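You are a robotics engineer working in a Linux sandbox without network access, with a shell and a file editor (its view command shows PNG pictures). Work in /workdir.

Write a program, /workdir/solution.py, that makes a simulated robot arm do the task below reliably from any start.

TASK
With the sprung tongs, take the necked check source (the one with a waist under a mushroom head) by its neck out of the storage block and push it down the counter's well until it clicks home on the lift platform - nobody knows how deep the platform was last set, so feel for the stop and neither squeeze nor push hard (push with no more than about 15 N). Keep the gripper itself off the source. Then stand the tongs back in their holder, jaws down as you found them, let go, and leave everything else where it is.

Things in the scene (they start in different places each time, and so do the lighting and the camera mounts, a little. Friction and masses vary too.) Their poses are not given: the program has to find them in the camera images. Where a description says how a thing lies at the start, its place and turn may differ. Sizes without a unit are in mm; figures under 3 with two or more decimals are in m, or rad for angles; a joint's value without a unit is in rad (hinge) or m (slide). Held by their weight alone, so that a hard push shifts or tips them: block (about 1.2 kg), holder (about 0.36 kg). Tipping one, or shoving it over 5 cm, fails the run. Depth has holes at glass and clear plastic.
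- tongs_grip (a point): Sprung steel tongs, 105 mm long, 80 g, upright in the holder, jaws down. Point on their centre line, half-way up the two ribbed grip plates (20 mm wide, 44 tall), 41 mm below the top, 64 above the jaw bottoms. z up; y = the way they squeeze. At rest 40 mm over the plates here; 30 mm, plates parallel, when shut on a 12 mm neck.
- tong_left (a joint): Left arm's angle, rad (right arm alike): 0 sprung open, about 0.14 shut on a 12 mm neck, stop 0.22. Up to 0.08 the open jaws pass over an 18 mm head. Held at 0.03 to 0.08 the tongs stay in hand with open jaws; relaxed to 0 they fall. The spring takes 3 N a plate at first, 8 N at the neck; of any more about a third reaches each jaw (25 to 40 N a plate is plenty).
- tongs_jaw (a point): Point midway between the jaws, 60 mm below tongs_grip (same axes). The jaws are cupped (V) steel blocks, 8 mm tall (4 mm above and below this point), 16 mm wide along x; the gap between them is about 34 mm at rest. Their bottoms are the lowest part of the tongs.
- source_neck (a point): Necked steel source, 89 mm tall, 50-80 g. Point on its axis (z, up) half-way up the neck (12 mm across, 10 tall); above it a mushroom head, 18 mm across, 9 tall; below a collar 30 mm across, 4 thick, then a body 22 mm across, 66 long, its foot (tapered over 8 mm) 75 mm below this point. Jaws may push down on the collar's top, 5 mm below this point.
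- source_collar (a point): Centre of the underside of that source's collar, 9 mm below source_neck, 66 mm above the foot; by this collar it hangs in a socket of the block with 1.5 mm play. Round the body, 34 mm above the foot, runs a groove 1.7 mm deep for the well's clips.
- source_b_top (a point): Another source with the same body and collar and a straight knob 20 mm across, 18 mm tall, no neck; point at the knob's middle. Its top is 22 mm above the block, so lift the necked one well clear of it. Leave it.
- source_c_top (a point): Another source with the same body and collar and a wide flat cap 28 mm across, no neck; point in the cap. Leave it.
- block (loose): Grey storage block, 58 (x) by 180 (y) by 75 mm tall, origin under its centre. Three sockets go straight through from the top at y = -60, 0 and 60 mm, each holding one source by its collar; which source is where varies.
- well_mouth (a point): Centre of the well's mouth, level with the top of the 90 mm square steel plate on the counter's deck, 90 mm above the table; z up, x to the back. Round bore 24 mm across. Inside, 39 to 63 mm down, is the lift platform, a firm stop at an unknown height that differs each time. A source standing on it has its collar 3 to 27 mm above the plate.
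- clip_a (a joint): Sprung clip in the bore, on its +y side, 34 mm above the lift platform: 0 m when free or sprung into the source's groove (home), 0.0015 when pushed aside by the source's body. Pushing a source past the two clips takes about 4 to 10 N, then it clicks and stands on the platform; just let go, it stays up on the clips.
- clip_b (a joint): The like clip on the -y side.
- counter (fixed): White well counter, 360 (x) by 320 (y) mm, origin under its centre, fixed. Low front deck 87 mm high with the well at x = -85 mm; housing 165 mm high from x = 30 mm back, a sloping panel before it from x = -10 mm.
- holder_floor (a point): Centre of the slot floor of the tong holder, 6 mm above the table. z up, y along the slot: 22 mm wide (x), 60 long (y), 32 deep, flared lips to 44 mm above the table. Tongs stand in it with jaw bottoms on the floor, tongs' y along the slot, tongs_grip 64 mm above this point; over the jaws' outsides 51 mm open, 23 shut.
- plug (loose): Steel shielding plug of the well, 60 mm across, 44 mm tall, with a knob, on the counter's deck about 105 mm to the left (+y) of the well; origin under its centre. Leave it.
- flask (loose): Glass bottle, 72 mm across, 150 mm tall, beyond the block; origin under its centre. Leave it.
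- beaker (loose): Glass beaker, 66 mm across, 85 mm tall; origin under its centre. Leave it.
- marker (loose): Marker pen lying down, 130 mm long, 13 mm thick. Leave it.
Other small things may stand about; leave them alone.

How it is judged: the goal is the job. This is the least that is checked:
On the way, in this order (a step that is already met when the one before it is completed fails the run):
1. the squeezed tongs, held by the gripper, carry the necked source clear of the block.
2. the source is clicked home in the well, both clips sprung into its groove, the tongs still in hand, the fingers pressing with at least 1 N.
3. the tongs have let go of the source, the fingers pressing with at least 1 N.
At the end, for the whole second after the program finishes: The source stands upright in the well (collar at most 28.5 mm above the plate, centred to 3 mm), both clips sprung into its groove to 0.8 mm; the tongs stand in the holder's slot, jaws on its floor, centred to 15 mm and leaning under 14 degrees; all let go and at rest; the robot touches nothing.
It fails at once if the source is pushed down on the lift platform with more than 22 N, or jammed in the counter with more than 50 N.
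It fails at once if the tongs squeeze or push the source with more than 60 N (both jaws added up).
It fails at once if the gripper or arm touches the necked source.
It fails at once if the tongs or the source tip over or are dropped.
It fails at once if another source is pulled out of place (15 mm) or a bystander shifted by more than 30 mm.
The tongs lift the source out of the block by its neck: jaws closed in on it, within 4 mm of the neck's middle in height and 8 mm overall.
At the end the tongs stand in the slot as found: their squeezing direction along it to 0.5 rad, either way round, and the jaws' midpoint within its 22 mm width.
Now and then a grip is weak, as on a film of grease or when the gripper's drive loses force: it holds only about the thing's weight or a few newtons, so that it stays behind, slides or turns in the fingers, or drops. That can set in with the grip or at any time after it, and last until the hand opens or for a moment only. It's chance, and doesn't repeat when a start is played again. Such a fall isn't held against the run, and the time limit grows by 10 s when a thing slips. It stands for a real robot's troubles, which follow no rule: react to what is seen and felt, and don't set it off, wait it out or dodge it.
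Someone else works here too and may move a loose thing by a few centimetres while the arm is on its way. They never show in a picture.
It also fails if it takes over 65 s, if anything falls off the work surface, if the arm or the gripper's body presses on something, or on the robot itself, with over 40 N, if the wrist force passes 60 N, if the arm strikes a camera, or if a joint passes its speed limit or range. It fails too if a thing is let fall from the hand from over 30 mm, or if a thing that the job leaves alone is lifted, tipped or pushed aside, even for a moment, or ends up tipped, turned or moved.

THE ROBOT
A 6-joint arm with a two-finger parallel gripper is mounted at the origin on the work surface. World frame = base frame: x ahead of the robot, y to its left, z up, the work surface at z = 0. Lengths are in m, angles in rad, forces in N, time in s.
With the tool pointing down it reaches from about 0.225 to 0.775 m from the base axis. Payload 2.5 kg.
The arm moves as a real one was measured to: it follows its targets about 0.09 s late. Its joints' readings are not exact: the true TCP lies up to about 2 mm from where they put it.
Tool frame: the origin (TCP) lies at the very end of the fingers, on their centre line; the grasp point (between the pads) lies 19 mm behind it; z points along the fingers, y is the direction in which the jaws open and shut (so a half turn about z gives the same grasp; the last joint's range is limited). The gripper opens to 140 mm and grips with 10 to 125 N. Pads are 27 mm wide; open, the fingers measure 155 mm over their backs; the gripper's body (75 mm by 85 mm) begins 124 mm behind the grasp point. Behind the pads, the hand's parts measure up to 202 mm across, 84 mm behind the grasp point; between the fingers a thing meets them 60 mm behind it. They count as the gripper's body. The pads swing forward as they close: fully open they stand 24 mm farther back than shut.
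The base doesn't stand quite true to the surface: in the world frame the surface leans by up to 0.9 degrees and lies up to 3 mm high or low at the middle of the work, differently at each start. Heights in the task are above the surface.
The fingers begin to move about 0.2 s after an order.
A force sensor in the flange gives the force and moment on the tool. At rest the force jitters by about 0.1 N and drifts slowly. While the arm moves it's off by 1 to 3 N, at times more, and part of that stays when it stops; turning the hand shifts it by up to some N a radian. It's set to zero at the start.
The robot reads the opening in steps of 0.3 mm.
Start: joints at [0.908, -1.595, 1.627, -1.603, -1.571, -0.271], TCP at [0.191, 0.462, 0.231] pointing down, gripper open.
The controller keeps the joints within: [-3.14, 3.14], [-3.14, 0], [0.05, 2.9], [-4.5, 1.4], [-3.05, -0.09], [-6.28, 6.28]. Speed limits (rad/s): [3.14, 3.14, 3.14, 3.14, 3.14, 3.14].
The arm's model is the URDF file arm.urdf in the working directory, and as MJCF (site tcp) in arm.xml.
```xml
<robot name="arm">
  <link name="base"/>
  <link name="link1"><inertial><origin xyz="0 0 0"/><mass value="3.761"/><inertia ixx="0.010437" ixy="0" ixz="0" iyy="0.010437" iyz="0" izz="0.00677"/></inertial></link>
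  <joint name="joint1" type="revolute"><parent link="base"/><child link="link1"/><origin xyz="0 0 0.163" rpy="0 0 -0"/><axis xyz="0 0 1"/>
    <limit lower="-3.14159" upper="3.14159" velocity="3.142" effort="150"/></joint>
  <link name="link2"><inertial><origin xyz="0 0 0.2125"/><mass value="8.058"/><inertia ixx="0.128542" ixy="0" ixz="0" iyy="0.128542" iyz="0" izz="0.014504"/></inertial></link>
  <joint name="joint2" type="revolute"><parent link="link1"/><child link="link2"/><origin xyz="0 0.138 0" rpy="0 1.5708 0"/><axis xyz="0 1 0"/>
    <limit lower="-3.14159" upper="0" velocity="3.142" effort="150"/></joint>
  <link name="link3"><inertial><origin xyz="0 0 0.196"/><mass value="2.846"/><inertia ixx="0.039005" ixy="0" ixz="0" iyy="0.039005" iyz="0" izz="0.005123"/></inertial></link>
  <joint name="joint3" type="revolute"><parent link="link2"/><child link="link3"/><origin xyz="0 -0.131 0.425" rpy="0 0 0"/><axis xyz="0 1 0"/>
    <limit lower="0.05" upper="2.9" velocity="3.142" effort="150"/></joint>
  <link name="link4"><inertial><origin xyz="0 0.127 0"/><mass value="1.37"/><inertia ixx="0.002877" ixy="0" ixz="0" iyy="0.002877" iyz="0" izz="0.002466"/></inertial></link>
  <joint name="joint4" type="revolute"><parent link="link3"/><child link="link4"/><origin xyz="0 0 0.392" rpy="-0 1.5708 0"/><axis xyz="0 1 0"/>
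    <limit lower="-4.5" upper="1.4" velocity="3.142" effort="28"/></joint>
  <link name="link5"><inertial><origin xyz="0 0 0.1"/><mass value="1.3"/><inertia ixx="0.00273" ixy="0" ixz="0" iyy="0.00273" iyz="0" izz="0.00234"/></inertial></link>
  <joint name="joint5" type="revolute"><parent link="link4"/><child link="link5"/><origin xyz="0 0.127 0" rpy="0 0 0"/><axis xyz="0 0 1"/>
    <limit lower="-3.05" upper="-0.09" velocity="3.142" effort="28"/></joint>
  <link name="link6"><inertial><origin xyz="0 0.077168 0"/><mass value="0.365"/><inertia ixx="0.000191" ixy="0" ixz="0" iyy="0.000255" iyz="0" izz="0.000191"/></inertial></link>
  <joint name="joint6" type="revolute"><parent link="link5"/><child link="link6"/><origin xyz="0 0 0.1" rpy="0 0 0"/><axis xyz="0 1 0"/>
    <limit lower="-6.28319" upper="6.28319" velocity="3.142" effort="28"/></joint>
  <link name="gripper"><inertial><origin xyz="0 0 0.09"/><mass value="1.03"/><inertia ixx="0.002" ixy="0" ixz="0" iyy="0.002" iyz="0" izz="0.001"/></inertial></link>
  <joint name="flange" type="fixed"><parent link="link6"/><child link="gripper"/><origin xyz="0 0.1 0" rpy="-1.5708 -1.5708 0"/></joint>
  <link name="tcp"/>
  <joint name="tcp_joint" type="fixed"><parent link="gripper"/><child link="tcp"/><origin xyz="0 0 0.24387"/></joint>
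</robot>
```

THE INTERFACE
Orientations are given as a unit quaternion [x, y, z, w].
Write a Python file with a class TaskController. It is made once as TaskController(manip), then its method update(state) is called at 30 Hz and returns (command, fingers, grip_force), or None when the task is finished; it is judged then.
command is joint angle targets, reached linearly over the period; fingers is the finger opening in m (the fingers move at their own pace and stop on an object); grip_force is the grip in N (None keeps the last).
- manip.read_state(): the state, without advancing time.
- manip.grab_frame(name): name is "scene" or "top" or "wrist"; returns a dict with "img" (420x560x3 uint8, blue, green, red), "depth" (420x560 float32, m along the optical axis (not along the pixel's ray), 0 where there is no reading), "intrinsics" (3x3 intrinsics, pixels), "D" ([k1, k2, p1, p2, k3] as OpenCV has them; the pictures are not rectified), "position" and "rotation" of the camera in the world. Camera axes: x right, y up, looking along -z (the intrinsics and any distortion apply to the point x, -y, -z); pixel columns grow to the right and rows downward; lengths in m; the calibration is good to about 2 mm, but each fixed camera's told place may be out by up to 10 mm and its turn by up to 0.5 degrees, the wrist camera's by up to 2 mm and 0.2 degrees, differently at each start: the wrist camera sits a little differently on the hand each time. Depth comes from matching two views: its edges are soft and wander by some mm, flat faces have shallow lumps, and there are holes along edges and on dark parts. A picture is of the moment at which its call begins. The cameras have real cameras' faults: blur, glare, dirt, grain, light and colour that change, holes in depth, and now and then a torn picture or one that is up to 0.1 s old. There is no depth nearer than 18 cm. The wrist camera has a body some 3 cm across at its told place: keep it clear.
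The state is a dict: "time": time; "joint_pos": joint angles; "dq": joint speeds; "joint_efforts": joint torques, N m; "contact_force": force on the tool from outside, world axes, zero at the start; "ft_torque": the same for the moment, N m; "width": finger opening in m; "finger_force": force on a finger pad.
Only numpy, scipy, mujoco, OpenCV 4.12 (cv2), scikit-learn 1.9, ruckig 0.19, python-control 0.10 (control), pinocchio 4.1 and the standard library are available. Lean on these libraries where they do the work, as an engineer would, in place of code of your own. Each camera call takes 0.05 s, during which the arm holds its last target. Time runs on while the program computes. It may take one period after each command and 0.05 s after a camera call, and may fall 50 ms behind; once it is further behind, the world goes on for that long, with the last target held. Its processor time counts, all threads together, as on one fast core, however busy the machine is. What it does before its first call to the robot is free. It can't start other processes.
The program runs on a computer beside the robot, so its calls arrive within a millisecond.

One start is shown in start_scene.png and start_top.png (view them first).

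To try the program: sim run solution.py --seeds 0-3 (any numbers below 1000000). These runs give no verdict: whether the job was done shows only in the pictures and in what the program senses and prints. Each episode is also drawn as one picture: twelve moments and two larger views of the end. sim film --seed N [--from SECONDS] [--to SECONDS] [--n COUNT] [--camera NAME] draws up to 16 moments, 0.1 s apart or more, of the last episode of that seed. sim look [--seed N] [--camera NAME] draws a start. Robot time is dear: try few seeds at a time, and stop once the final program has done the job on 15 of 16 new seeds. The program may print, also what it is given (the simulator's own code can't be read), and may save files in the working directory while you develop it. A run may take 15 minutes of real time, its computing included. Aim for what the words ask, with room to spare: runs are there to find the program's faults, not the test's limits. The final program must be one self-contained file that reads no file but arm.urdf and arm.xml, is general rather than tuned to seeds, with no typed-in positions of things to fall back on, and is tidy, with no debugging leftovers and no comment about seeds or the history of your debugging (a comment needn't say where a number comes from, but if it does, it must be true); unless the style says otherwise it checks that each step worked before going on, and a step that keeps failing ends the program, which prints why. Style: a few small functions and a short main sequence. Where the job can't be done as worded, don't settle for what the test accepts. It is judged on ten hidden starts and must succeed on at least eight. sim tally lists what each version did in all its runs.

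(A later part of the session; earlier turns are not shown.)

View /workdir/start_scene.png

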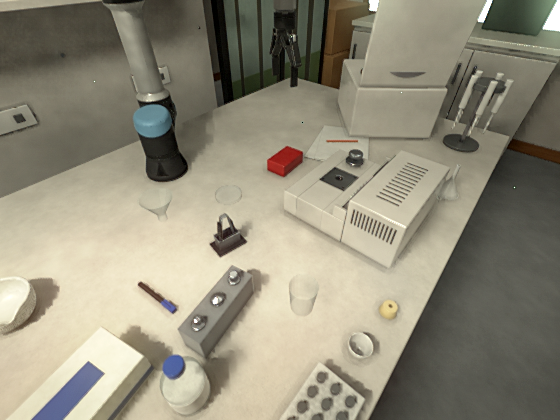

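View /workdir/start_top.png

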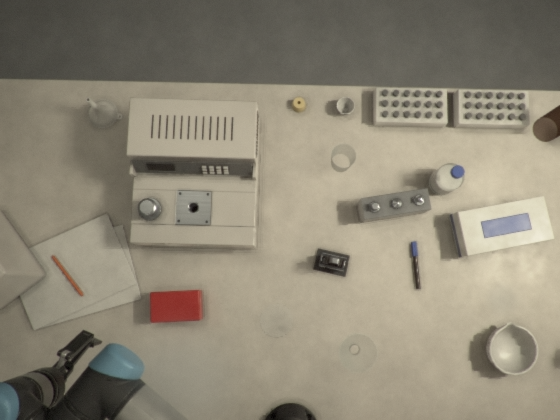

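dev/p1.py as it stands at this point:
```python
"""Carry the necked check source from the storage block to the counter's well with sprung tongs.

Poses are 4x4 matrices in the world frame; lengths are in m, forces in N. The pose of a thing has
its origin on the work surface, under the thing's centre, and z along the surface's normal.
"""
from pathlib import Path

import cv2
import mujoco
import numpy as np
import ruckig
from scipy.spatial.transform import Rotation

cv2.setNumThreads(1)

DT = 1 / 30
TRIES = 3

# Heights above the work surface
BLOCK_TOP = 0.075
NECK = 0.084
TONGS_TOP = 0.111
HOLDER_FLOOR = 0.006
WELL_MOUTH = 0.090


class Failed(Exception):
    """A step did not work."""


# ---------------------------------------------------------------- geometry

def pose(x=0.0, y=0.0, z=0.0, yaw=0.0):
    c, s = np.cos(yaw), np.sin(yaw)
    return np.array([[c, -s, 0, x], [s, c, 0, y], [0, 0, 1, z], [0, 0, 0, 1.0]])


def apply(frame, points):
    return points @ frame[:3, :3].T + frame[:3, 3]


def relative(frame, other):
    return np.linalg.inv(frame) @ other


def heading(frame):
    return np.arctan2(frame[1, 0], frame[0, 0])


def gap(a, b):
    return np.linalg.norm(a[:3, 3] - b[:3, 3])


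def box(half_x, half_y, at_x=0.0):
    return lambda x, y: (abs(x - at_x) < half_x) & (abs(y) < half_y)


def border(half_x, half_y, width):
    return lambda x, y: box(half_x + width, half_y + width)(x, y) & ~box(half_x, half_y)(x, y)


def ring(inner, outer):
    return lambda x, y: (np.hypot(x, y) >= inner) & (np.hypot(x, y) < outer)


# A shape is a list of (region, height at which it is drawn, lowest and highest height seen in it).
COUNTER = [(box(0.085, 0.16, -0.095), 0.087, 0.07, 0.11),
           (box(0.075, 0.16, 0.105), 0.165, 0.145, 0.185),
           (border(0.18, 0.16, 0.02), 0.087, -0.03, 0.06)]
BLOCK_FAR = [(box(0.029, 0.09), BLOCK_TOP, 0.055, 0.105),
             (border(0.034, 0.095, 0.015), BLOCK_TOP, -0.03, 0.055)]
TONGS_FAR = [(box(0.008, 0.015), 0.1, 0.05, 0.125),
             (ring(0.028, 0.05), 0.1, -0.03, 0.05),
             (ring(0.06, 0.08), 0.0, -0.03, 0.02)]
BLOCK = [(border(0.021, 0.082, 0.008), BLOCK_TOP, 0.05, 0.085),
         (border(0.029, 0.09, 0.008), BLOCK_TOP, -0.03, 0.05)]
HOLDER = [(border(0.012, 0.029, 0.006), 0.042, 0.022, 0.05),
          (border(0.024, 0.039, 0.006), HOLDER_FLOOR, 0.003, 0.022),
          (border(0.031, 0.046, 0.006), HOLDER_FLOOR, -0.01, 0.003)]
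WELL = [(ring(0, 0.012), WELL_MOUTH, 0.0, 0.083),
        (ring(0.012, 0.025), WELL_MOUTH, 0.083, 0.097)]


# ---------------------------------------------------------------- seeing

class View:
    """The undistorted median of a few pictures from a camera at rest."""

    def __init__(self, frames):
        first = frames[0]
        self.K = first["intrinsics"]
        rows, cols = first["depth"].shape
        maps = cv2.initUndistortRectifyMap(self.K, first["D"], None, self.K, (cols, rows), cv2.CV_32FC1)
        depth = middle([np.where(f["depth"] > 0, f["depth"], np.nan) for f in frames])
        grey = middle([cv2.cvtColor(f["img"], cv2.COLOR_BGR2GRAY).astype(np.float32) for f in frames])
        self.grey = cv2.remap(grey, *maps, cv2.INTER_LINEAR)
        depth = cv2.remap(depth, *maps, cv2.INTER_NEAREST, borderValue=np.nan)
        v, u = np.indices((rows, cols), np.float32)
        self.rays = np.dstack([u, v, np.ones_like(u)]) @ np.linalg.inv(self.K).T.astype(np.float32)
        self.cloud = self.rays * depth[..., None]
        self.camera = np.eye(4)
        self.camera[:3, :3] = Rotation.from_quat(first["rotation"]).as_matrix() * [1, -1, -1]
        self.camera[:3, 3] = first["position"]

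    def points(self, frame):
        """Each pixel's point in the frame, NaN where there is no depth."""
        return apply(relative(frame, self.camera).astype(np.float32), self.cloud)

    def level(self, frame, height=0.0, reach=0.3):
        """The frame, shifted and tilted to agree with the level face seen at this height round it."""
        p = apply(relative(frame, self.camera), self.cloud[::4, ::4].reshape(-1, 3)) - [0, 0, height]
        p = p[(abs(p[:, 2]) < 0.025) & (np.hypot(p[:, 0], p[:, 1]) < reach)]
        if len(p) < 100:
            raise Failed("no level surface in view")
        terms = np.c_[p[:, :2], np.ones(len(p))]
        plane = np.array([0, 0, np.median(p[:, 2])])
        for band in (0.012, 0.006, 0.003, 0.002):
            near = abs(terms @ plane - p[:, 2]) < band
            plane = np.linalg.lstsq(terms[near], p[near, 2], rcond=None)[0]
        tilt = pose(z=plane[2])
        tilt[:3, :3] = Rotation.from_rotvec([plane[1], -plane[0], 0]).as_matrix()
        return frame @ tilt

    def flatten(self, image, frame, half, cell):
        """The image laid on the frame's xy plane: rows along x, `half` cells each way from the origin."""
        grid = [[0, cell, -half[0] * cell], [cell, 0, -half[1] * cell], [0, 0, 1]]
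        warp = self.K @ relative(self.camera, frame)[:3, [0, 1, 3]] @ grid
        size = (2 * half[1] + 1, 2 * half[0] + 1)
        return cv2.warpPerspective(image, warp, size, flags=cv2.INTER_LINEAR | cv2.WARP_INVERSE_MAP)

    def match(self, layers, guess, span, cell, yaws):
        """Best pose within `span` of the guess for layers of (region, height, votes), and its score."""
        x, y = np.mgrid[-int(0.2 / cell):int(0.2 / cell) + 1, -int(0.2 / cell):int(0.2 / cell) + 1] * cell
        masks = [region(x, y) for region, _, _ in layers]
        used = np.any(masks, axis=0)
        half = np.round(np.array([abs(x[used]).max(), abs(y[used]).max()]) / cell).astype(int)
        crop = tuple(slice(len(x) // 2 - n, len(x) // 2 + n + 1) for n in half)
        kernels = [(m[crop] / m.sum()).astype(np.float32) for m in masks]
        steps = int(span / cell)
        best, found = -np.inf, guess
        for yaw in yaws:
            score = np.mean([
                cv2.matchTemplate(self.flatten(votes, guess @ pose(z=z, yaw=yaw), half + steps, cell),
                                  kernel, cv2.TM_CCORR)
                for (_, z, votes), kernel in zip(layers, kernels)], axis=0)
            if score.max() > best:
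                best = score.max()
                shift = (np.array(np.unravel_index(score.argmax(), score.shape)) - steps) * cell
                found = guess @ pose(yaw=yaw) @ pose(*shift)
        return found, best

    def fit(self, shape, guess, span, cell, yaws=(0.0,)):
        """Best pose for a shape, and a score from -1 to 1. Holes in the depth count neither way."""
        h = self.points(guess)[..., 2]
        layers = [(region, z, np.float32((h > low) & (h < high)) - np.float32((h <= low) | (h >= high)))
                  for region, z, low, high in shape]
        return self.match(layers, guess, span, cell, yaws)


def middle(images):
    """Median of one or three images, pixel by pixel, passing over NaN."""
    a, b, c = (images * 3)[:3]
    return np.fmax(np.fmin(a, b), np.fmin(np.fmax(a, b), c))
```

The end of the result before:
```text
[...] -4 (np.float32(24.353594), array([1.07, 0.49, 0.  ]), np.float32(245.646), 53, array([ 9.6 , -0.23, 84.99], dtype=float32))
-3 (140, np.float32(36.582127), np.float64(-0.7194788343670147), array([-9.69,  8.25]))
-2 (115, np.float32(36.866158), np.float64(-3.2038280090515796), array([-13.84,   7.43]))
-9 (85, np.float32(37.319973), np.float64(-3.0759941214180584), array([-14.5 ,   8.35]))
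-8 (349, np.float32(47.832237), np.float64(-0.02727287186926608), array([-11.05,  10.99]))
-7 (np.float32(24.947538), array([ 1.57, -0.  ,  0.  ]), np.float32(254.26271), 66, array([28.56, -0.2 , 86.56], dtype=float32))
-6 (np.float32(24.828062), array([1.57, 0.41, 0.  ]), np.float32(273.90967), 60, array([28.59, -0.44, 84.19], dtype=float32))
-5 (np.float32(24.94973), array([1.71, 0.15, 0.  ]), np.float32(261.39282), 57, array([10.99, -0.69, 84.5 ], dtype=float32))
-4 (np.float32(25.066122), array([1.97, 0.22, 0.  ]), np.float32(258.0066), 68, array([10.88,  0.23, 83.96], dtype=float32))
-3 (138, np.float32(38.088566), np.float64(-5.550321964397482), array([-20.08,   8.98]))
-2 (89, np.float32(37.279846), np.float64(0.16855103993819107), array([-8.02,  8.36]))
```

```bash
cd /workdir; python - <<'E'
s=open('dev/p1.py').read()
s=s.replace("from pathlib import Path\n\n","")
s=s.replace('''WELL_MOUTH = 0.090

''','''WELL_MOUTH = 0.090
DECK = 0.087

# The source: its top above the neck and its foot below it
HEAD = 0.014
FOOT = 0.075
PLATFORM_DEPTH = (0.039, 0.063)

# The tongs in the hand
JAW_REACH = 0.038       # from the TCP on to the jaw point
JAW_HALF = 0.004        # from the jaw point to the jaws' bottoms
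HINGE = 0.094           # from the jaw point up to the arms' hinges
SHUT_WIDTH = 0.030      # over the plates when shut on the neck
HOLD_ANGLE = 0.075      # how far each arm is let out from there to open the jaws
CLEAR_WIDTH = 0.062     # fingers clear of the plates
SQUEEZE = 35.0
PUSH = 13.0
TOUCH = 3.0

''')
s=s.replace('''    """A step did not work."""

''','''    """A step did not work, and the job cannot go on."""


class Slipped(Failed):
    """The tongs sit badly in the hand or have lost the source: they need a fresh grip."""

''')
s=s.replace("0.087, 0.07, 0.11","DECK, 0.07, 0.11").replace("0.02), 0.087,","0.02), DECK,")
s+='''

def locate(view, shape, guess, turns=True):
    """Pose of a shape near the guess in a wrist view, or None if it is not there."""
    found, _ = view.fit(shape, guess, 0.08, 0.002, np.linspace(-1.5, 1.5, 31) if turns else (0.0,))
    found, score = view.fit(shape, found, 0.004, 0.0005, np.linspace(-0.06, 0.06, 13) if turns else (0.0,))
    print('locate',found[:3,3],heading(found),score) #DEV
    return found if score > 0.4 else None


def bore_centre(view, well):
    """The well's pose, centred on the dark disc of its bore."""
    plate = np.median(view.flatten(view.grey, well @ pose(z=WELL_MOUTH), (25, 25), 0.001))
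    light = np.clip(view.grey / plate, 0.5, 1.0)
    layers = [(ring(0.0105, 0.012), WELL_MOUTH, -light), (ring(0.012, 0.0135), WELL_MOUTH, light)]
    return view.match(layers, well, 0.003, 0.00025, (0.0,))[0]


def top_face(view, frame, height, band, radius):
    """The frame moved under the centre of a face at this height near its z axis, and the face's area."""
    cell = 0.0005
    half = round(radius / cell)
    h = view.points(frame)[..., 2]
    h = np.where(np.isnan(h), cv2.medianBlur(np.nan_to_num(h), 3), h)
    face = view.flatten(np.float32(abs(h - height) < band), frame @ pose(z=height), (half, half), cell)
    x, y = np.mgrid[-half:half + 1, -half:half + 1] * cell
    face *= np.hypot(x, y) < radius
    total = max(face.sum(), 1e-6)
    return frame @ pose((face * x).sum() / total, (face * y).sum() / total), total * cell ** 2


def top_height(view, frame):
    """Height of what stands on the frame's z axis, NaN if nothing is seen there."""
    p = view.points(frame)
    heights = p[np.hypot(p[..., 0], p[..., 1]) < 0.005, 2]
    return np.median(heights) if len(heights) > 10 else np.nan


def necked_source(view, block):
    """Pose of the necked source: of the two tall ones, it has the higher and narrower top."""
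    tall = []
    for y in (-0.06, 0.0, 0.06):
        socket = block @ pose(y=y)
        head, area = top_face(view, socket, NECK + HEAD, 0.005, 0.016)
        print('head',y,relative(socket,head)[:2,3],area*1e6,top_height(view, head)) #DEV
        if area > 1e-4:
            tall.append((top_height(view, head) - np.sqrt(area / np.pi), (head + socket) / 2))
    if len(tall) != 2:
        raise Failed("the block does not show two tall sources")
    return max(tall, key=lambda source: source[0])[1]


def jaws_in_hand(view, tcp):
    """The jaw point of the empty, open tongs in the tool frame."""
    p = view.points(tcp)
    x, y, z = p[..., 0], abs(p[..., 1]), p[..., 2]
    tips = p[(abs(x) < 0.035) & (y > 0.007) & (y < 0.0145) & (z > 0.012) & (z < 0.07)]
    if len(tips) < 30:
        return None
    reach = np.percentile(tips[:, 2], 30)
    eye = relative(tcp, view.camera)[:3, 3]
    front = eye[0] + (tips[:, 0] - eye[0]) * (reach - eye[2]) / (tips[:, 2] - eye[2])
    print('jaws',len(tips),np.percentile(front, 95) - 0.008,reach) #DEV
    return np.array([np.percentile(front, 95) - 0.008, 0.0, reach])


def neck_in_hand(view, tcp):
    """The held source's neck in the tool frame, or None if the jaws are empty."""
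    p = view.points(tcp)
    x, y, z = p[..., 0], abs(p[..., 1]), p[..., 2]
    depths = np.sort(z[(abs(x) < 0.03) & (y < 0.005) & (z > -0.005) & (z < 0.07)])
    dense = np.flatnonzero(depths[80:] - depths[:-80] < 0.004)
    if not len(dense):
        return None
    top = depths[dense[0] + 70]
    head, _ = top_face(view, tcp, top, 0.005, 0.035)
    print('neck',relative(tcp, head)[:3, 3] + [0, 0, top + HEAD]) #DEV
    return relative(tcp, head)[:3, 3] + [0, 0, top + HEAD]


def source_lean(view, tcp, neck):
    """Angle by which the hanging source has swung about the tool's y axis, from its body's front."""
    p = view.points(tcp) - neck
    body = p[(abs(p[..., 0]) < 0.05) & (abs(p[..., 1]) < 0.005) & (abs(p[..., 2] - 0.05) < 0.018)]
    if len(body) < 15:
        return np.arctan2(neck[0], neck[2] + 0.02)
    x, _, z = np.median(body, axis=0)
    print('body',len(body),x,z) #DEV
    return np.arctan2(x - 0.009, z)


# ---------------------------------------------------------------- moving

DOWN = np.diag([1.0, -1.0, -1.0, 1.0])      # the tool frame, pointing down at a thing


class Arm:
    """Moves, feels and looks. The motions are generators that yield once per control period."""

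    def __init__(self, manip):
        self.manip = manip
        self.model = mujoco.MjModel.from_xml_path("arm.xml")
        self.data = mujoco.MjData(self.model)
        self.state = manip.read_state()
        self.joints = np.array(self.state["joint_pos"])
        self.target = self.tcp()
        self.opening, self.grip = CLEAR_WIDTH, SQUEEZE
        self.mount = relative(self.target, View([manip.grab_frame("wrist")]).camera)
        self.mount_error = np.zeros(3)
        self.tare = np.zeros(3)
        self.held = pose(z=JAW_REACH)       # the jaw point in the tool frame

    def tcp(self, joints=None):
        self.data.qpos[:] = self.state["joint_pos"] if joints is None else joints
        mujoco.mj_kinematics(self.model, self.data)
        frame = pose(*self.data.site_xpos[0])
        frame[:3, :3] = self.data.site_xmat[0].reshape(3, 3)
        return frame

    def jaws_at(self, thing, height):
        """The tool pose that stands the tongs upright over a thing, the jaw point at this height."""
        return thing @ pose(z=height) @ DOWN @ np.linalg.inv(self.held)

    def jaw_height(self, thing):
        return relative(thing, self.tcp() @ self.held)[2, 3]

    def aim(self, target):
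        """Set the joint targets for this tool pose."""
        joints, jacobian = self.joints.copy(), np.zeros((6, 6))
        for _ in range(10):
            now = self.tcp(joints)
            error = np.r_[target[:3, 3] - now[:3, 3],
                          Rotation.from_matrix(target[:3, :3] @ now[:3, :3].T).as_rotvec()]
            if abs(error).max() < 1e-6:
                break
            mujoco.mj_comPos(self.model, self.data)
            mujoco.mj_jacSite(self.model, self.data, jacobian[:3], jacobian[3:], 0)
            joints += np.linalg.solve(jacobian, error)
        if abs(error).max() > 1e-4 or abs(joints - self.joints).max() > 2.9 * DT:
            raise Failed("the goal is out of the arm's reach")
        self.joints, self.target = joints, target

    def wait(self, seconds):
        for _ in range(round(seconds / DT)):
            yield

    def zero(self, settle=0.2):
        """Zero the force reading, once at rest."""
        yield from self.wait(settle)
        readings = []
        for _ in range(4):
            readings.append(self.state["contact_force"])
            yield
        self.tare = np.mean(readings, axis=0)

    def force(self):
        """Force on the tool since the last zeroing, in world axes."""
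        return self.state["contact_force"] - self.tare

    def move(self, goal, speed=0.45, arch=0.0, limit=np.inf):
        """Go straight to the goal, rising by `arch` on the way. False if a force over `limit` stops it."""
        start = self.target
        shift = goal[:3, 3] - start[:3, 3]
        turn = Rotation.from_matrix(goal[:3, :3] @ start[:3, :3].T).as_rotvec()
        length = max(np.linalg.norm(shift) + arch, 0.25 * np.linalg.norm(turn), 1e-4)
        request, profile = ruckig.InputParameter(1), ruckig.Trajectory(1)
        request.current_position, request.target_position = [0.0], [length]
        request.max_velocity, request.max_acceleration, request.max_jerk = [speed], [1.2], [8.0]
        ruckig.Ruckig(1).calculate(request, profile)
        for t in np.arange(DT, profile.duration + DT, DT):
            part = profile.at_time(min(t, profile.duration))[0][0] / length
            step = pose(*(start[:3, 3] + part * shift + [0, 0, arch * np.sin(np.pi * part)]))
            step[:3, :3] = Rotation.from_rotvec(part * turn).as_matrix() @ start[:3, :3]
            self.aim(step)
            yield
            if np.linalg.norm(self.force()) > limit:
                print('blocked',self.force()) #DEV
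                yield from self.relax()
                return False
        return True

    def rise(self, distance, speed=0.12):
        """Draw the tongs straight up along their own axis."""
        yield from self.move(pose(*-distance * (self.target @ self.held)[:3, 2]) @ self.target, speed)

    def relax(self):
        """Take the load off a contact by aiming at where the arm really is."""
        self.aim(self.tcp())
        yield

    def press(self, distance, force, speed, hold=1):
        """Feel down by up to `distance`, slowing as the push nears `force` and yielding sideways.

        True if the push stayed near `force` for `hold` periods, False if the distance ran out."""
        yield from self.zero()
        down = (self.target @ self.held)[:3, 2]
        gone, pressed = 0.0, 0
        while gone < distance and pressed < hold:
            push = -self.force() @ down
            side = self.force() + push * down
            give = 0.001 * np.sign(side) * np.clip(abs(side) - 1.0, 0, 4)
            rate = speed * np.clip(1 - push / force, -1, 1)
            self.aim(pose(*(rate * down + give) * DT) @ self.target)
            gone += rate * DT
            pressed = pressed + 1 if push > 0.88 * force else 0
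            yield
        yield from self.relax()
        return pressed >= hold

    def fingers(self, opening):
        """Order an opening and wait until the fingers have stopped."""
        self.opening = opening
        yield from self.wait(0.3)
        widths = []
        while len(widths) < 5 or (np.ptp(widths[-5:]) > 0.0004 and len(widths) < 60):
            widths.append(self.state["width"])
            yield
        print('fingers',self.state['width'],self.state['finger_force']) #DEV

    def open_jaws(self):
        """Hold the tongs against their spring, with the jaws open."""
        lever = min(HINGE - self.held[2, 3], 0.058)
        yield from self.fingers(SHUT_WIDTH + 2 * lever * HOLD_ANGLE)

    def holding(self):
        return self.state["finger_force"] > 1.0 and self.state["width"] > 0.024

    def look(self, name="wrist"):
        yield from self.wait(0.25)
        view = View([self.manip.grab_frame(name) for _ in range(3)])
        if name == "wrist":
            view.camera[:3, 3] -= self.target[:3, :3] @ self.mount_error
        return view

    def look_down(self, thing, height=0.17):
        """Look with the wrist camera straight above a thing and the TCP at this height."""
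        goal = thing @ pose(z=height) @ DOWN @ pose(*-self.mount[:2, 3])
        yield from self.move(goal, arch=0.1 * gap(goal, self.target))
        return (yield from self.look())


# ---------------------------------------------------------------- the steps

def survey(arm):
    """Rough poses of the well, the block and the tongs' holder from the top camera."""
    view = yield from arm.look("top")
    table = view.level(pose(0.5), reach=0.5)
    counter, s1 = view.fit(COUNTER, table, 0.45, 0.01, np.linspace(-0.8, 0.8, 33))
    block, s2 = view.fit(BLOCK_FAR, table, 0.45, 0.007, np.linspace(-1.5, 1.5, 31))
    holder, s3 = view.fit(TONGS_FAR, table, 0.4, 0.005)
    print('survey',s1,s2,s3,counter[:2,3],block[:2,3],holder[:2,3]) #DEV
    return counter @ pose(-0.085), block, holder


def find(arm, name, shape, guess, height=0.17):
    """Pose of a thing as seen from straight above it, and that view."""
    for _ in range(TRIES + 1):
        view = yield from arm.look_down(guess, height)
        found = locate(view, shape, view.level(guess))
        if found is not None and gap(found, guess) < 0.02:
            return found, view
        guess = guess if found is None else found
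    raise Failed(f"cannot find the {name}")


def measure_well(arm, well):
    """The well's pose. Seeing it with the hand turned two ways also gives the camera mount's error."""
    seen = []
    for turn in (np.pi / 2, 0.0):
        for _ in range(TRIES):
            view = yield from arm.look_down(well @ pose(yaw=turn))
            found = locate(view, WELL, view.level(well, DECK), turns=False)
            if found is not None:
                break
        else:
            raise Failed("cannot find the well")
        well = bore_centre(view, found)
        seen.append((well[:2, 3], arm.target[:2, :2]))
    (first, first_axes), (second, second_axes) = seen
    arm.mount_error[:2] = np.linalg.solve(first_axes - second_axes, first - second)
    print('mount',arm.mount_error) #DEV
    return pose(*-arm.target[:3, :3] @ arm.mount_error) @ well


def take_tongs(arm, holder):
    """Grip the tongs by their plates, jaws open, and lift them out. Returns the holder's pose."""
    for _ in range(TRIES + 1):
        holder, view = yield from find(arm, "tongs' holder", HOLDER, holder, 0.15)
        tongs, area = top_face(view, holder, TONGS_TOP, 0.008, 0.03)
        print('tongs',relative(holder,tongs)[:2,3],area*1e6) #DEV
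        if area < 0.5e-4:
            raise Failed("the tongs are not standing in their holder")
        arm.held = pose(z=JAW_REACH)
        yield from arm.move(arm.jaws_at(tongs, 0.095))
        again, area = top_face((yield from arm.look()), tongs, TONGS_TOP, 0.008, 0.025)
        if area < 0.5e-4 or gap(again, tongs) > 0.004:
            continue
        yield from arm.zero(settle=0)
        if (yield from arm.move(arm.jaws_at(tongs, HOLDER_FLOOR + JAW_HALF), 0.1, limit=6.0)):
            yield from arm.open_jaws()
            yield from arm.rise(0.06)
            if arm.holding():
                yield from arm.rise(0.06, 0.2)
                return holder
        yield from arm.fingers(CLEAR_WIDTH)
        yield from arm.move(arm.jaws_at(tongs, 0.11), 0.2)
    raise Failed("cannot pick up the tongs")


def check_tongs(arm, view):
    """Note where the empty tongs sit in the hand; they must not have slid or turned much."""
    jaws = jaws_in_hand(view, arm.target)
    if jaws is None or not arm.holding():
        raise Failed("the tongs have fallen out of the hand")
    moved = abs(jaws[0]) > 0.003 or abs(jaws[2] - JAW_REACH) > 0.005
    arm.held = pose(*jaws) if moved else pose(z=JAW_REACH)
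    return not moved


def grip_neck(arm, source, neck):
    """Shut the jaws on the neck at this height, finding it by touch on the collar. False if it moved."""
    yield from arm.move(arm.jaws_at(source, neck + 0.032))
    head, area = top_face((yield from arm.look()), source, neck + HEAD, 0.004, 0.016)
    print('hover',relative(source,head)[:2,3],area*1e6) #DEV
    if area < 1e-4 or gap(head, source) > 0.003:
        return False
    yield from arm.zero(settle=0)
    if not (yield from arm.move(arm.jaws_at(source, neck + 0.003), 0.04, limit=4.0)):
        raise Slipped("the jaws did not pass over the head")
    if not (yield from arm.press(0.009, TOUCH, 0.005)):
        raise Slipped("the jaws did not feel the collar")
    print('collar',arm.jaw_height(source)-neck) #DEV
    yield from arm.rise(0.001)
    yield from arm.fingers(SHUT_WIDTH - 0.01)
    if abs(arm.state["width"] - SHUT_WIDTH) > 0.002:
        raise Slipped("the jaws did not shut on the neck")
    return True


def fetch_source(arm, block, well):
    """Lift the necked source out of the block and bring its foot over the well."""
    for _ in range(TRIES):
        block[:], view = yield from find(arm, "block", BLOCK, block)
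        if not check_tongs(arm, view):
            raise Slipped("the tongs have shifted in the fingers")
        if (yield from grip_neck(arm, necked_source(view, block), NECK)):
            break
    else:
        raise Failed("the source is never where it was just seen")
    yield from arm.rise(0.12)
    if neck_in_hand((yield from arm.look()), arm.target) is None:
        raise Slipped("the source stayed behind in the block")
    yield from arm.move(arm.jaws_at(well, WELL_MOUTH + FOOT + 0.035), arch=0.06)


def seat_source(arm, well):
    """Push the source down the well until it stands on the platform."""
    for _ in range(TRIES):
        view = yield from arm.look()
        neck = neck_in_hand(view, arm.target)
        if neck is None:
            raise Failed("the source has fallen out of the tongs")
        arm.held = pose(*neck)
        lean = source_lean(view, arm.target, neck)
        print('lean',lean) #DEV
        if abs(lean) > 0.03:
            arm.held[:3, :3] = Rotation.from_euler("y", lean).as_matrix()
        yield from arm.move(arm.jaws_at(well, WELL_MOUTH + FOOT + 0.004), 0.1)
        stopped = yield from arm.press(PLATFORM_DEPTH[1] + 0.009, PUSH, 0.01, hold=8)
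        depth = WELL_MOUTH + FOOT - arm.jaw_height(well)
        print('push',stopped,depth) #DEV
        if stopped and depth > PLATFORM_DEPTH[0] - 0.003:
            return
        yield from arm.rise(depth + 0.035)
    raise Failed("the source does not go down the well")


def release_source(arm, well):
    """Open the jaws, draw them off, and check that the source stands as low as the platform can be."""
    yield from arm.rise(0.0005)
    yield from arm.open_jaws()
    yield from arm.rise(0.045, 0.08)
    view = yield from arm.look()
    depth = WELL_MOUTH + FOOT + HEAD - top_height(view, well)
    print('seated',depth) #DEV
    if not PLATFORM_DEPTH[0] - 0.003 < depth < PLATFORM_DEPTH[1] + 0.003:
        raise Failed("the source is not home in the well")


def return_tongs(arm, holder):
    """Stand the tongs in their holder, let go and check that they stand."""
    for _ in range(TRIES):
        holder, view = yield from find(arm, "tongs' holder", HOLDER, holder)
        check_tongs(arm, view)
        yield from arm.move(arm.jaws_at(holder, 0.125))
        yield from arm.move(arm.jaws_at(holder, 0.06))
        yield from arm.zero()
        if (yield from arm.move(arm.jaws_at(holder, HOLDER_FLOOR + JAW_HALF + 0.004), 0.05, limit=4.5)):
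            yield from arm.press(0.012, TOUCH, 0.006)
        print('floor',arm.jaw_height(holder)) #DEV
        if arm.jaw_height(holder) < 0.025:
            break
        yield from arm.move(arm.jaws_at(holder, 0.13), 0.2)
    else:
        raise Failed("the tongs do not go into their holder")
    yield from arm.fingers(CLEAR_WIDTH)
    yield from arm.rise(0.1, 0.2)
    tongs, area = top_face((yield from arm.look()), holder, TONGS_TOP, 0.008, 0.03)
    print('stood',relative(holder,tongs)[:2,3],area*1e6) #DEV
    if area < 0.5e-4:
        raise Failed("the tongs are not standing in their holder")
    return holder


def job(arm):
    well, block, holder = yield from survey(arm)
    well = yield from measure_well(arm, well)
    for tries_left in reversed(range(TRIES)):
        holder = yield from take_tongs(arm, holder)
        try:
            yield from fetch_source(arm, block, well)
            break
        except Slipped as reason:
            if not tries_left:
                raise
            print(f"Taking a fresh grip: {reason}")
            yield from arm.open_jaws()
            yield from arm.rise(0.045, 0.08)
            holder = yield from return_tongs(arm, holder)
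    yield from seat_source(arm, well)
    yield from release_source(arm, well)
    yield from return_tongs(arm, holder)
    print("Done: the source is home and the tongs are back.")


class TaskController:
    def __init__(self, manip):
        self.arm = Arm(manip)
        self.job = job(self.arm)

    def update(self, state):
        self.arm.state = state
        try:
            next(self.job)
        except StopIteration:
            return None
        except Failed as reason:
            print(f"Stopped: {reason}")
            return None
        return self.arm.joints, self.arm.opening, self.arm.grip
'''
open('dev/src.py','w').write(s)
E
cat > dev/mk.sh <<'E'
cd /workdir; cat dev/src.py dev/hook.py > dev/t.py; grep -v '#DEV' dev/src.py > solution.py
E
sh dev/mk.sh; sim run dev/t.py --seeds 3-10
```

```text
seed 3: ran (51.23 s, 0.73 s of it while the program computed)
  peaks (forces smoothed over 0.04 s; joint_speed as a share of its limit): {'wrist_N': 11.63, 'joint_speed': 0.63}
  printed:
      0.3 survey 0.6186 0.8823 0.9603 [0.5464 0.2727] [ 0.6343 -0.2034] [ 0.53  -0.245]
      2.2 locate [ 0.4583  0.2843 -0.002 ] 0.05 0.9516
      4.2 locate [ 0.4582  0.2865 -0.0026] 0.05 0.937
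      4.2 mount [ 0.001  -0.0023  0.    ]
      6.6 locate [ 0.5276 -0.2506 -0.0036] 0.17 0.8587
      6.6 tongs [-0.0002  0.0001] 257.1086
      9.7 fingers 0.0384 3.6647
     12.0 locate [ 0.6324 -0.1974 -0.0019] -0.05 0.9421
     12.0 jaws 121 0.0019 0.0324
     12.0 Taking a fresh grip: the tongs have shifted in the fingers
     12.6 fingers 0.0387 3.3647
     14.5 locate [ 0.5276 -0.2506 -0.0034] 0.16 0.8601
     14.5 jaws 99 0.0015 0.0341
     18.8 floor 0.0098
     19.3 fingers 0.0621 0.0
     20.4 stood [ 0.0015 -0.0009] 264.8625
     21.5 locate [ 0.5282 -0.251  -0.0034] 0.16 0.8661
     21.5 tongs [ 0.0001 -0.0009] 254.7153
     24.5 fingers 0.0384 3.6016
     26.9 locate [ 0.6329 -0.1975 -0.0019] -0.05 0.9406
     26.9 jaws 112 0.0005958429263262753 0.0346
     26.9 head -0.06 [-0.0007  0.0005] 269.8574 0.0969
     26.9 head 0.0 [ 0.0002 -0.0002] 184.4941 0.0978
     26.9 head 0.06 [ 0. -0.] 2.5e-07 0.0887
     28.0 hover [ 0.0007 -0.0001] 216.7637
     30.6 collar -0.000914715960666751
     31.2 fingers 0.0292 36.0123
     32.7 neck [0.001  0.0025 0.0382]
     34.9 neck [0.0006 0.0024 0.0381]
     34.9 body 55 0.0102 0.0463
     34.9 lean 0.0253
     41.3 push True 0.0421
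     41.9 fingers 0.0384 3.429
     42.9 seated 0.0411
     45.2 locate [ 0.5281 -0.2505 -0.0034] 0.16 0.8648
     45.2 jaws 115 0.0013 0.0312
     48.1 blocked [-1.2907  0.7929  5.1717]
     48.2 floor 0.0157
     48.7 fingers 0.0621 0.0
     49.8 stood [-0.0006 -0.0008] 270.1106
     49.8 Done: the source is home and the tongs are back.
    log 1951
seed 4: ran (38.0 s, 0.42 s of it while the program computed)
  peaks (forces smoothed over 0.04 s; joint_speed as a share of its limit): {'wrist_N': 11.51, 'joint_speed': 0.62}
  printed:
      0.3 survey 0.6203 0.9534 1.0 [0.5614 0.2528] [ 0.696 -0.119] [ 0.36  -0.255]
      2.2 locate [0.4868 0.269  0.0006] -0.2 0.9546
      4.2 locate [0.4883 0.2703 0.0001] -0.2 0.9512
      4.2 mount [-0.0011  0.0004  0.    ]
      6.6 locate [ 0.3673 -0.2621  0.0031] -0.22 0.8627
      6.6 tongs [-0.0002  0.0007] 251.3584
      9.6 fingers 0.0384 3.513
     12.6 locate [ 0.7066 -0.118  -0.0007] -0.05 0.9363
     12.6 jaws 181 0.0006538147253948301 0.0333
     12.6 head -0.06 [-0.0001  0.0003] 273.3875 0.097
     12.6 head 0.0 [ 0.0001 -0.0007] 191.0701 0.0978
     12.6 head 0.06 [-0.  0.] 2.5e-07 0.089
     13.7 hover [ 0.001  -0.0004] 220.6084
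     16.2 collar -0.0007033708259805427
     16.8 fingers 0.0295 35.6716
     18.4 neck [ 0.0012 -0.0004  0.0381]
     20.4 neck [ 0.0015 -0.0005  0.0379]
     20.4 body 55 0.0083 0.0479
     20.4 lean -0.0149
     28.0 push True 0.0541
     28.6 fingers 0.0384 3.3408
     29.6 seated 0.0534
     32.0 locate [ 0.3673 -0.2621  0.0031] -0.22 0.8819
     32.0 jaws 185 0.0009145163152777924 0.0321
     34.9 blocked [0.1144 1.3124 6.7512]
     35.0 floor 0.0149
     35.5 fingers 0.0621 0.0
     36.5 stood [-0.0003  0.0016] 285.0022
     36.5 Done: the source is home and the tongs are back.
    log 5951
seed 5: ran (37.58 s, 0.49 s of it while the program computed)
  peaks (forces smoothed over 0.04 s; joint_speed as a share of its limit): {'wrist_N': 12.2, 'joint_speed': 0.62}
  printed:
      0.3 survey 0.6057 0.8663 0.9544 [0.5688 0.2845] [ 0.603  -0.3058] [ 0.465 -0.135]
      2.2 locate [0.4878 0.2941 0.002 ] -0.0999 0.9382
      4.2 locate [0.4887 0.2925 0.0014] -0.0999 0.9445
      4.2 mount [0.0011 0.0001 0.    ]
      6.3 locate [ 0.4649 -0.1404 -0.0037] -0.3999 0.8444
      6.3 tongs [-0.0006  0.0001] 244.7456
      9.5 fingers 0.0384 3.6891
     12.1 locate [ 0.611  -0.3024 -0.0059] -0.05 0.9301
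     12.1 jaws 149 0.00036653097933613335 0.0352
     12.1 head -0.06 [0.0001 0.0008] 258.5239 0.097
     12.1 head 0.0 [ 0. -0.] 2.5e-07 0.0888
     12.1 head 0.06 [-0.0005 -0.0016] 189.9626 0.0977
     13.4 hover [0.0008 0.0004] 205.4021
     16.0 collar -0.0014
     16.6 fingers 0.0292 36.1003
     18.1 neck [ 0.0017 -0.0006  0.0382]
     20.4 neck [0.0017 0.0001 0.0381]
     20.4 body 50 0.0085 0.0493
     20.4 lean -0.0108
     26.6 push True 0.0411
     27.2 fingers 0.0384 3.3918
     28.3 seated 0.04
     30.3 locate [ 0.4644 -0.1403 -0.0037] -0.3999 0.8602
     30.3 jaws 129 0.00014123349698290724 0.0361
     34.5 floor 0.01
     35.0 fingers 0.0621 0.0
     36.1 stood [0.0009 0.0009] 260.9219
     36.1 Done: the source is home and the tongs are back.
    log 7181
seed 6: ran (39.71 s, 0.53 s of it while the program computed)
  peaks (forces smoothed over 0.04 s; joint_speed as a share of its limit): {'wrist_N': 11.53, 'joint_speed': 0.62}
  printed:
      0.3 survey 0.643 0.9255 0.9977 [0.6348 0.2936] [ 0.5841 -0.2019] [ 0.47  -0.165]
      2.4 locate [0.5529 0.3082 0.0034] -0.05 0.9619
      4.3 locate [0.5528 0.3102 0.0029] -0.05 0.9535
      4.3 mount [-0.0011  0.0001  0.    ]
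      6.5 locate [ 0.4703 -0.162   0.0028] -0.05 0.8592
      6.5 tongs [-0.     0.001] 250.8198
      9.6 fingers 0.0384 3.5738
     11.9 locate [ 0.5862 -0.1947  0.0012] -0.34 0.9278
     11.9 jaws 164 0.00023112876016817378 0.035
     11.9 head -0.06 [0. 0.] 2.5e-07 0.0889
     11.9 head 0.0 [ 0.     -0.0001] 191.5227 0.098
     11.9 head 0.06 [-0.     -0.0015] 286.853 0.0971
     13.1 hover [ 0.0009 -0.0012] 197.6682
     15.6 collar -0.0008563160265158271
     16.2 fingers 0.0292 35.6552
     17.7 neck [0.0018 0.0001 0.0377]
     20.0 neck [0.0019 0.0003 0.0378]
     20.0 body 68 0.0084 0.0464
     20.0 lean -0.012
     28.7 push True 0.0635
     29.3 fingers 0.0384 3.3949
     30.3 seated 0.0625
     32.5 locate [ 0.4703 -0.162   0.0028] -0.05 0.8691
     32.5 jaws 180 0.00034768634909495763 0.0346
     36.7 floor 0.0099
     37.2 fingers 0.0621 0.0
     38.3 stood [0.001 0.001] 260.5662
     38.3 Done: the source is home and the tongs are back.
    log 3502
seed 7: ran (37.91 s, 0.66 s of it while the program computed)
  peaks (forces smoothed over 0.04 s; joint_speed as a share of its limit): {'wrist_N': 11.9, 'joint_speed': 0.62}
  printed:
      0.3 survey 0.6328 0.9335 0.9997 [0.6386 0.1813] [ 0.6257 -0.2255] [ 0.475 -0.215]
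      2.5 locate [0.5558 0.1958 0.0044] -0.1499 0.96
      4.5 locate [0.5563 0.1977 0.0039] -0.1499 0.9573
      4.5 mount [-0.0009 -0.0009  0.    ]
      6.7 locate [ 0.4689 -0.213  -0.0011] 0.0101 0.8518
      6.7 tongs [-0. -0.] 273.1919
      9.7 fingers 0.0384 3.6051
     12.2 locate [ 0.626  -0.2215 -0.0003] -0.1699 0.9242
     12.2 jaws 148 -0.0008705042975547753 0.0353
     12.2 head -0.06 [0.     0.0008] 171.1072 0.0973
     12.2 head 0.0 [0.0001 0.0001] 260.0564 0.0967
     12.2 head 0.06 [0. 0.] 2.5e-07 0.0887
     13.4 hover [ 0.0005 -0.0005] 206.9856
     15.8 collar -0.0005279360130234778
     16.4 fingers 0.0292 36.0544
     18.0 neck [0.0017 0.0002 0.0384]
     20.1 neck [ 0.0012 -0.0002  0.0384]
     20.1 body 59 0.0087 0.048
     20.1 lean -0.0067
     27.0 push True 0.0472
     27.6 fingers 0.0384 3.4328
     28.6 seated 0.0459
     30.6 locate [ 0.4684 -0.2131 -0.001 ] 0.0101 0.8538
     30.6 jaws 151 0.00012518414317461146 0.0344
     34.9 floor 0.0098
     35.4 fingers 0.0621 0.0
     36.5 stood [0.001  0.0008] 256.4792
     36.5 Done: the source is home and the tongs are back.
    log 1287
seed 8: ran (39.23 s, 0.52 s of it while the program computed)
  peaks (forces smoothed over 0.04 s; joint_speed as a share of its limit): {'wrist_N': 11.43, 'joint_speed': 0.6}
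  printed:
      0.3 survey 0.6278 0.8739 0.9769 [0.6363 0.1443] [ 0.4882 -0.3047] [ 0.38  -0.275]
      2.6 locate [ 0.5502  0.1452 -0.0007] 0.1 0.9599
      4.6 locate [ 0.5498  0.1475 -0.0012] 0.1 0.9631
      4.6 mount [-0.0011 -0.0009  0.    ]
      6.8 locate [ 0.3805 -0.2655  0.0006] -0.03 0.8574
      6.8 tongs [-0.0002 -0.0003] 259.6506
      9.8 fingers 0.0384 3.7058
     12.1 locate [ 0.4893 -0.2993 -0.0002] -0.22 0.9306
     12.1 jaws 131 -0.00010681442710123307 0.0366
     12.1 head -0.06 [ 0. -0.] 2.5e-07 0.0888
     12.1 head 0.0 [ 0.0001 -0.0005] 190.9365 0.0981
     12.1 head 0.06 [ 0.0004 -0.0012] 279.4382 0.0971
     13.3 hover [0.0007 0.0004] 219.9165
     15.7 collar -0.0008144096488787861
     16.3 fingers 0.0292 36.2966
     17.9 neck [0.0012 0.0004 0.0381]
     19.9 neck [0.0011 0.0009 0.0381]
     19.9 body 47 0.0091 0.0461
     19.9 lean 0.0028
     28.3 push True 0.0608
     28.9 fingers 0.0384 3.412
     29.9 seated 0.0597
     32.0 locate [ 0.3805 -0.265   0.0005] -0.03 0.8688
     32.0 jaws 112 -0.00010540607730102035 0.0365
     36.2 floor 0.01
     36.7 fingers 0.0621 0.0
     37.8 stood [0.0009 0.0005] 260.6033
     37.8 Done: the source is home and the tongs are back.
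    log 0992
seed 9: ran (39.37 s, 0.57 s of it while the program computed)
  peaks (forces smoothed over 0.04 s; joint_speed as a share of its limit): {'wrist_N': 11.43, 'joint_speed': 0.59}
  printed:
      0.3 survey 0.6039 0.9326 0.9604 [0.5706 0.0975] [ 0.6657 -0.2373] [ 0.46 -0.17]
      2.6 locate [0.4805 0.0845 0.001 ] 0.1 0.9521
      4.6 locate [0.4801 0.0834 0.0006] 0.1 0.9664
      4.6 mount [0.0002 0.     0.    ]
      6.2 locate [ 0.4443 -0.185   0.0026] -0.33 0.8234
      7.4 locate [ 0.4445 -0.1846  0.0026] -0.33 0.856
      7.4 tongs [ 0.0001 -0.0004] 267.281
     10.5 fingers 0.0384 3.6699
     13.1 locate [ 0.6584 -0.2402  0.0005] -0.34 0.9275
     13.1 jaws 113 2.7664999252330347e-05 0.0369
     13.1 head -0.06 [-0.      0.0017] 280.6548 0.0967
     13.1 head 0.0 [0.0002 0.0005] 193.8677 0.0976
     13.1 head 0.06 [ 0. -0.] 2.5e-07 0.0883
     14.2 hover [0.0017 0.    ] 213.655
     16.7 collar -0.0008359684661592703
     17.3 fingers 0.0292 35.9861
     18.9 neck [0.0015 0.0009 0.0387]
     20.8 neck [0.0017 0.0008 0.0387]
     20.8 body 44 0.0078 0.048
     20.8 lean -0.0244
     28.9 push True 0.0577
     29.5 fingers 0.0384 3.4665
     30.5 seated 0.0565
     32.1 locate [ 0.4443 -0.185   0.0027] -0.32 0.8369
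     32.1 jaws 113 5.239226175591562e-05 0.0368
     36.3 floor 0.0099
     36.8 fingers 0.0621 0.0
     37.9 stood [0.0014 0.0002] 271.4333
     37.9 Done: the source is home and the tongs are back.
    log 7590
seed 10: ran (37.49 s, 0.54 s of it while the program computed)
  peaks (forces smoothed over 0.04 s; joint_speed as a share of its limit): {'wrist_N': 10.97, 'joint_speed': 0.61}
  printed:
      0.3 survey 0.6472 0.9032 0.9242 [0.6767 0.1655] [ 0.577 -0.217] [ 0.405 -0.14 ]
      2.6 locate [0.5944 0.1764 0.0008] -0.1499 0.9496
      4.6 locate [0.5969 0.1798 0.0003] -0.1499 0.9466
      4.6 mount [-0.002  -0.0015  0.    ]
      6.6 locate [ 0.407  -0.1504  0.0008] 0.14 0.8486
      6.6 tongs [ 0.0002 -0.0001] 240.4583
      9.7 fingers 0.0384 3.6269
     12.2 locate [ 0.5799 -0.2167 -0.0015] 0.0501 0.9283
     12.2 jaws 159 0.00022632361201204224 0.0354
     12.2 head -0.06 [-0.0002  0.001 ] 213.1448 0.0977
     12.2 head 0.0 [0. 0.] 2.5e-07 0.0886
     12.2 head 0.06 [-0.0006 -0.0008] 280.1167 0.0969
     13.4 hover [ 0.0008 -0.0005] 212.2197
     15.8 collar -0.0004988604908467281
     16.4 fingers 0.0292 36.0487
     17.9 neck [0.0013 0.0001 0.0383]
     20.0 neck [ 0.0015 -0.0007  0.0382]
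     20.0 body 67 0.0087 0.0467
     20.0 lean -0.0063
     27.8 push True 0.0523
     28.4 fingers 0.0384 3.3635
     29.4 seated 0.0513
     31.4 locate [ 0.407  -0.1504  0.001 ] 0.1401 0.8571
     31.4 jaws 168 0.0008848922457810101 0.0325
     34.4 blocked [-0.4581  0.7182  8.4836]
     34.4 floor 0.0146
     34.9 fingers 0.0621 0.0
     36.0 stood [-0.0001  0.0011] 270.3074
     36.0 Done: the source is home and the tongs are back.
    log 1981
seed 3 drawn, picture: /workdir/pics/film_19_3.png
seed 4 drawn, picture: /workdir/pics/film_19_4.png
seed 5 drawn, picture: /workdir/pics/film_19_5.png
seed 6 drawn, picture: /workdir/pics/film_19_6.png
seed 7 drawn, picture: /workdir/pics/film_19_7.png
seed 8 drawn, picture: /workdir/pics/film_19_8.png
seed 9 drawn, picture: /workdir/pics/film_19_9.png
seed 10 drawn, picture: /workdir/pics/film_19_10.png
8 run
```

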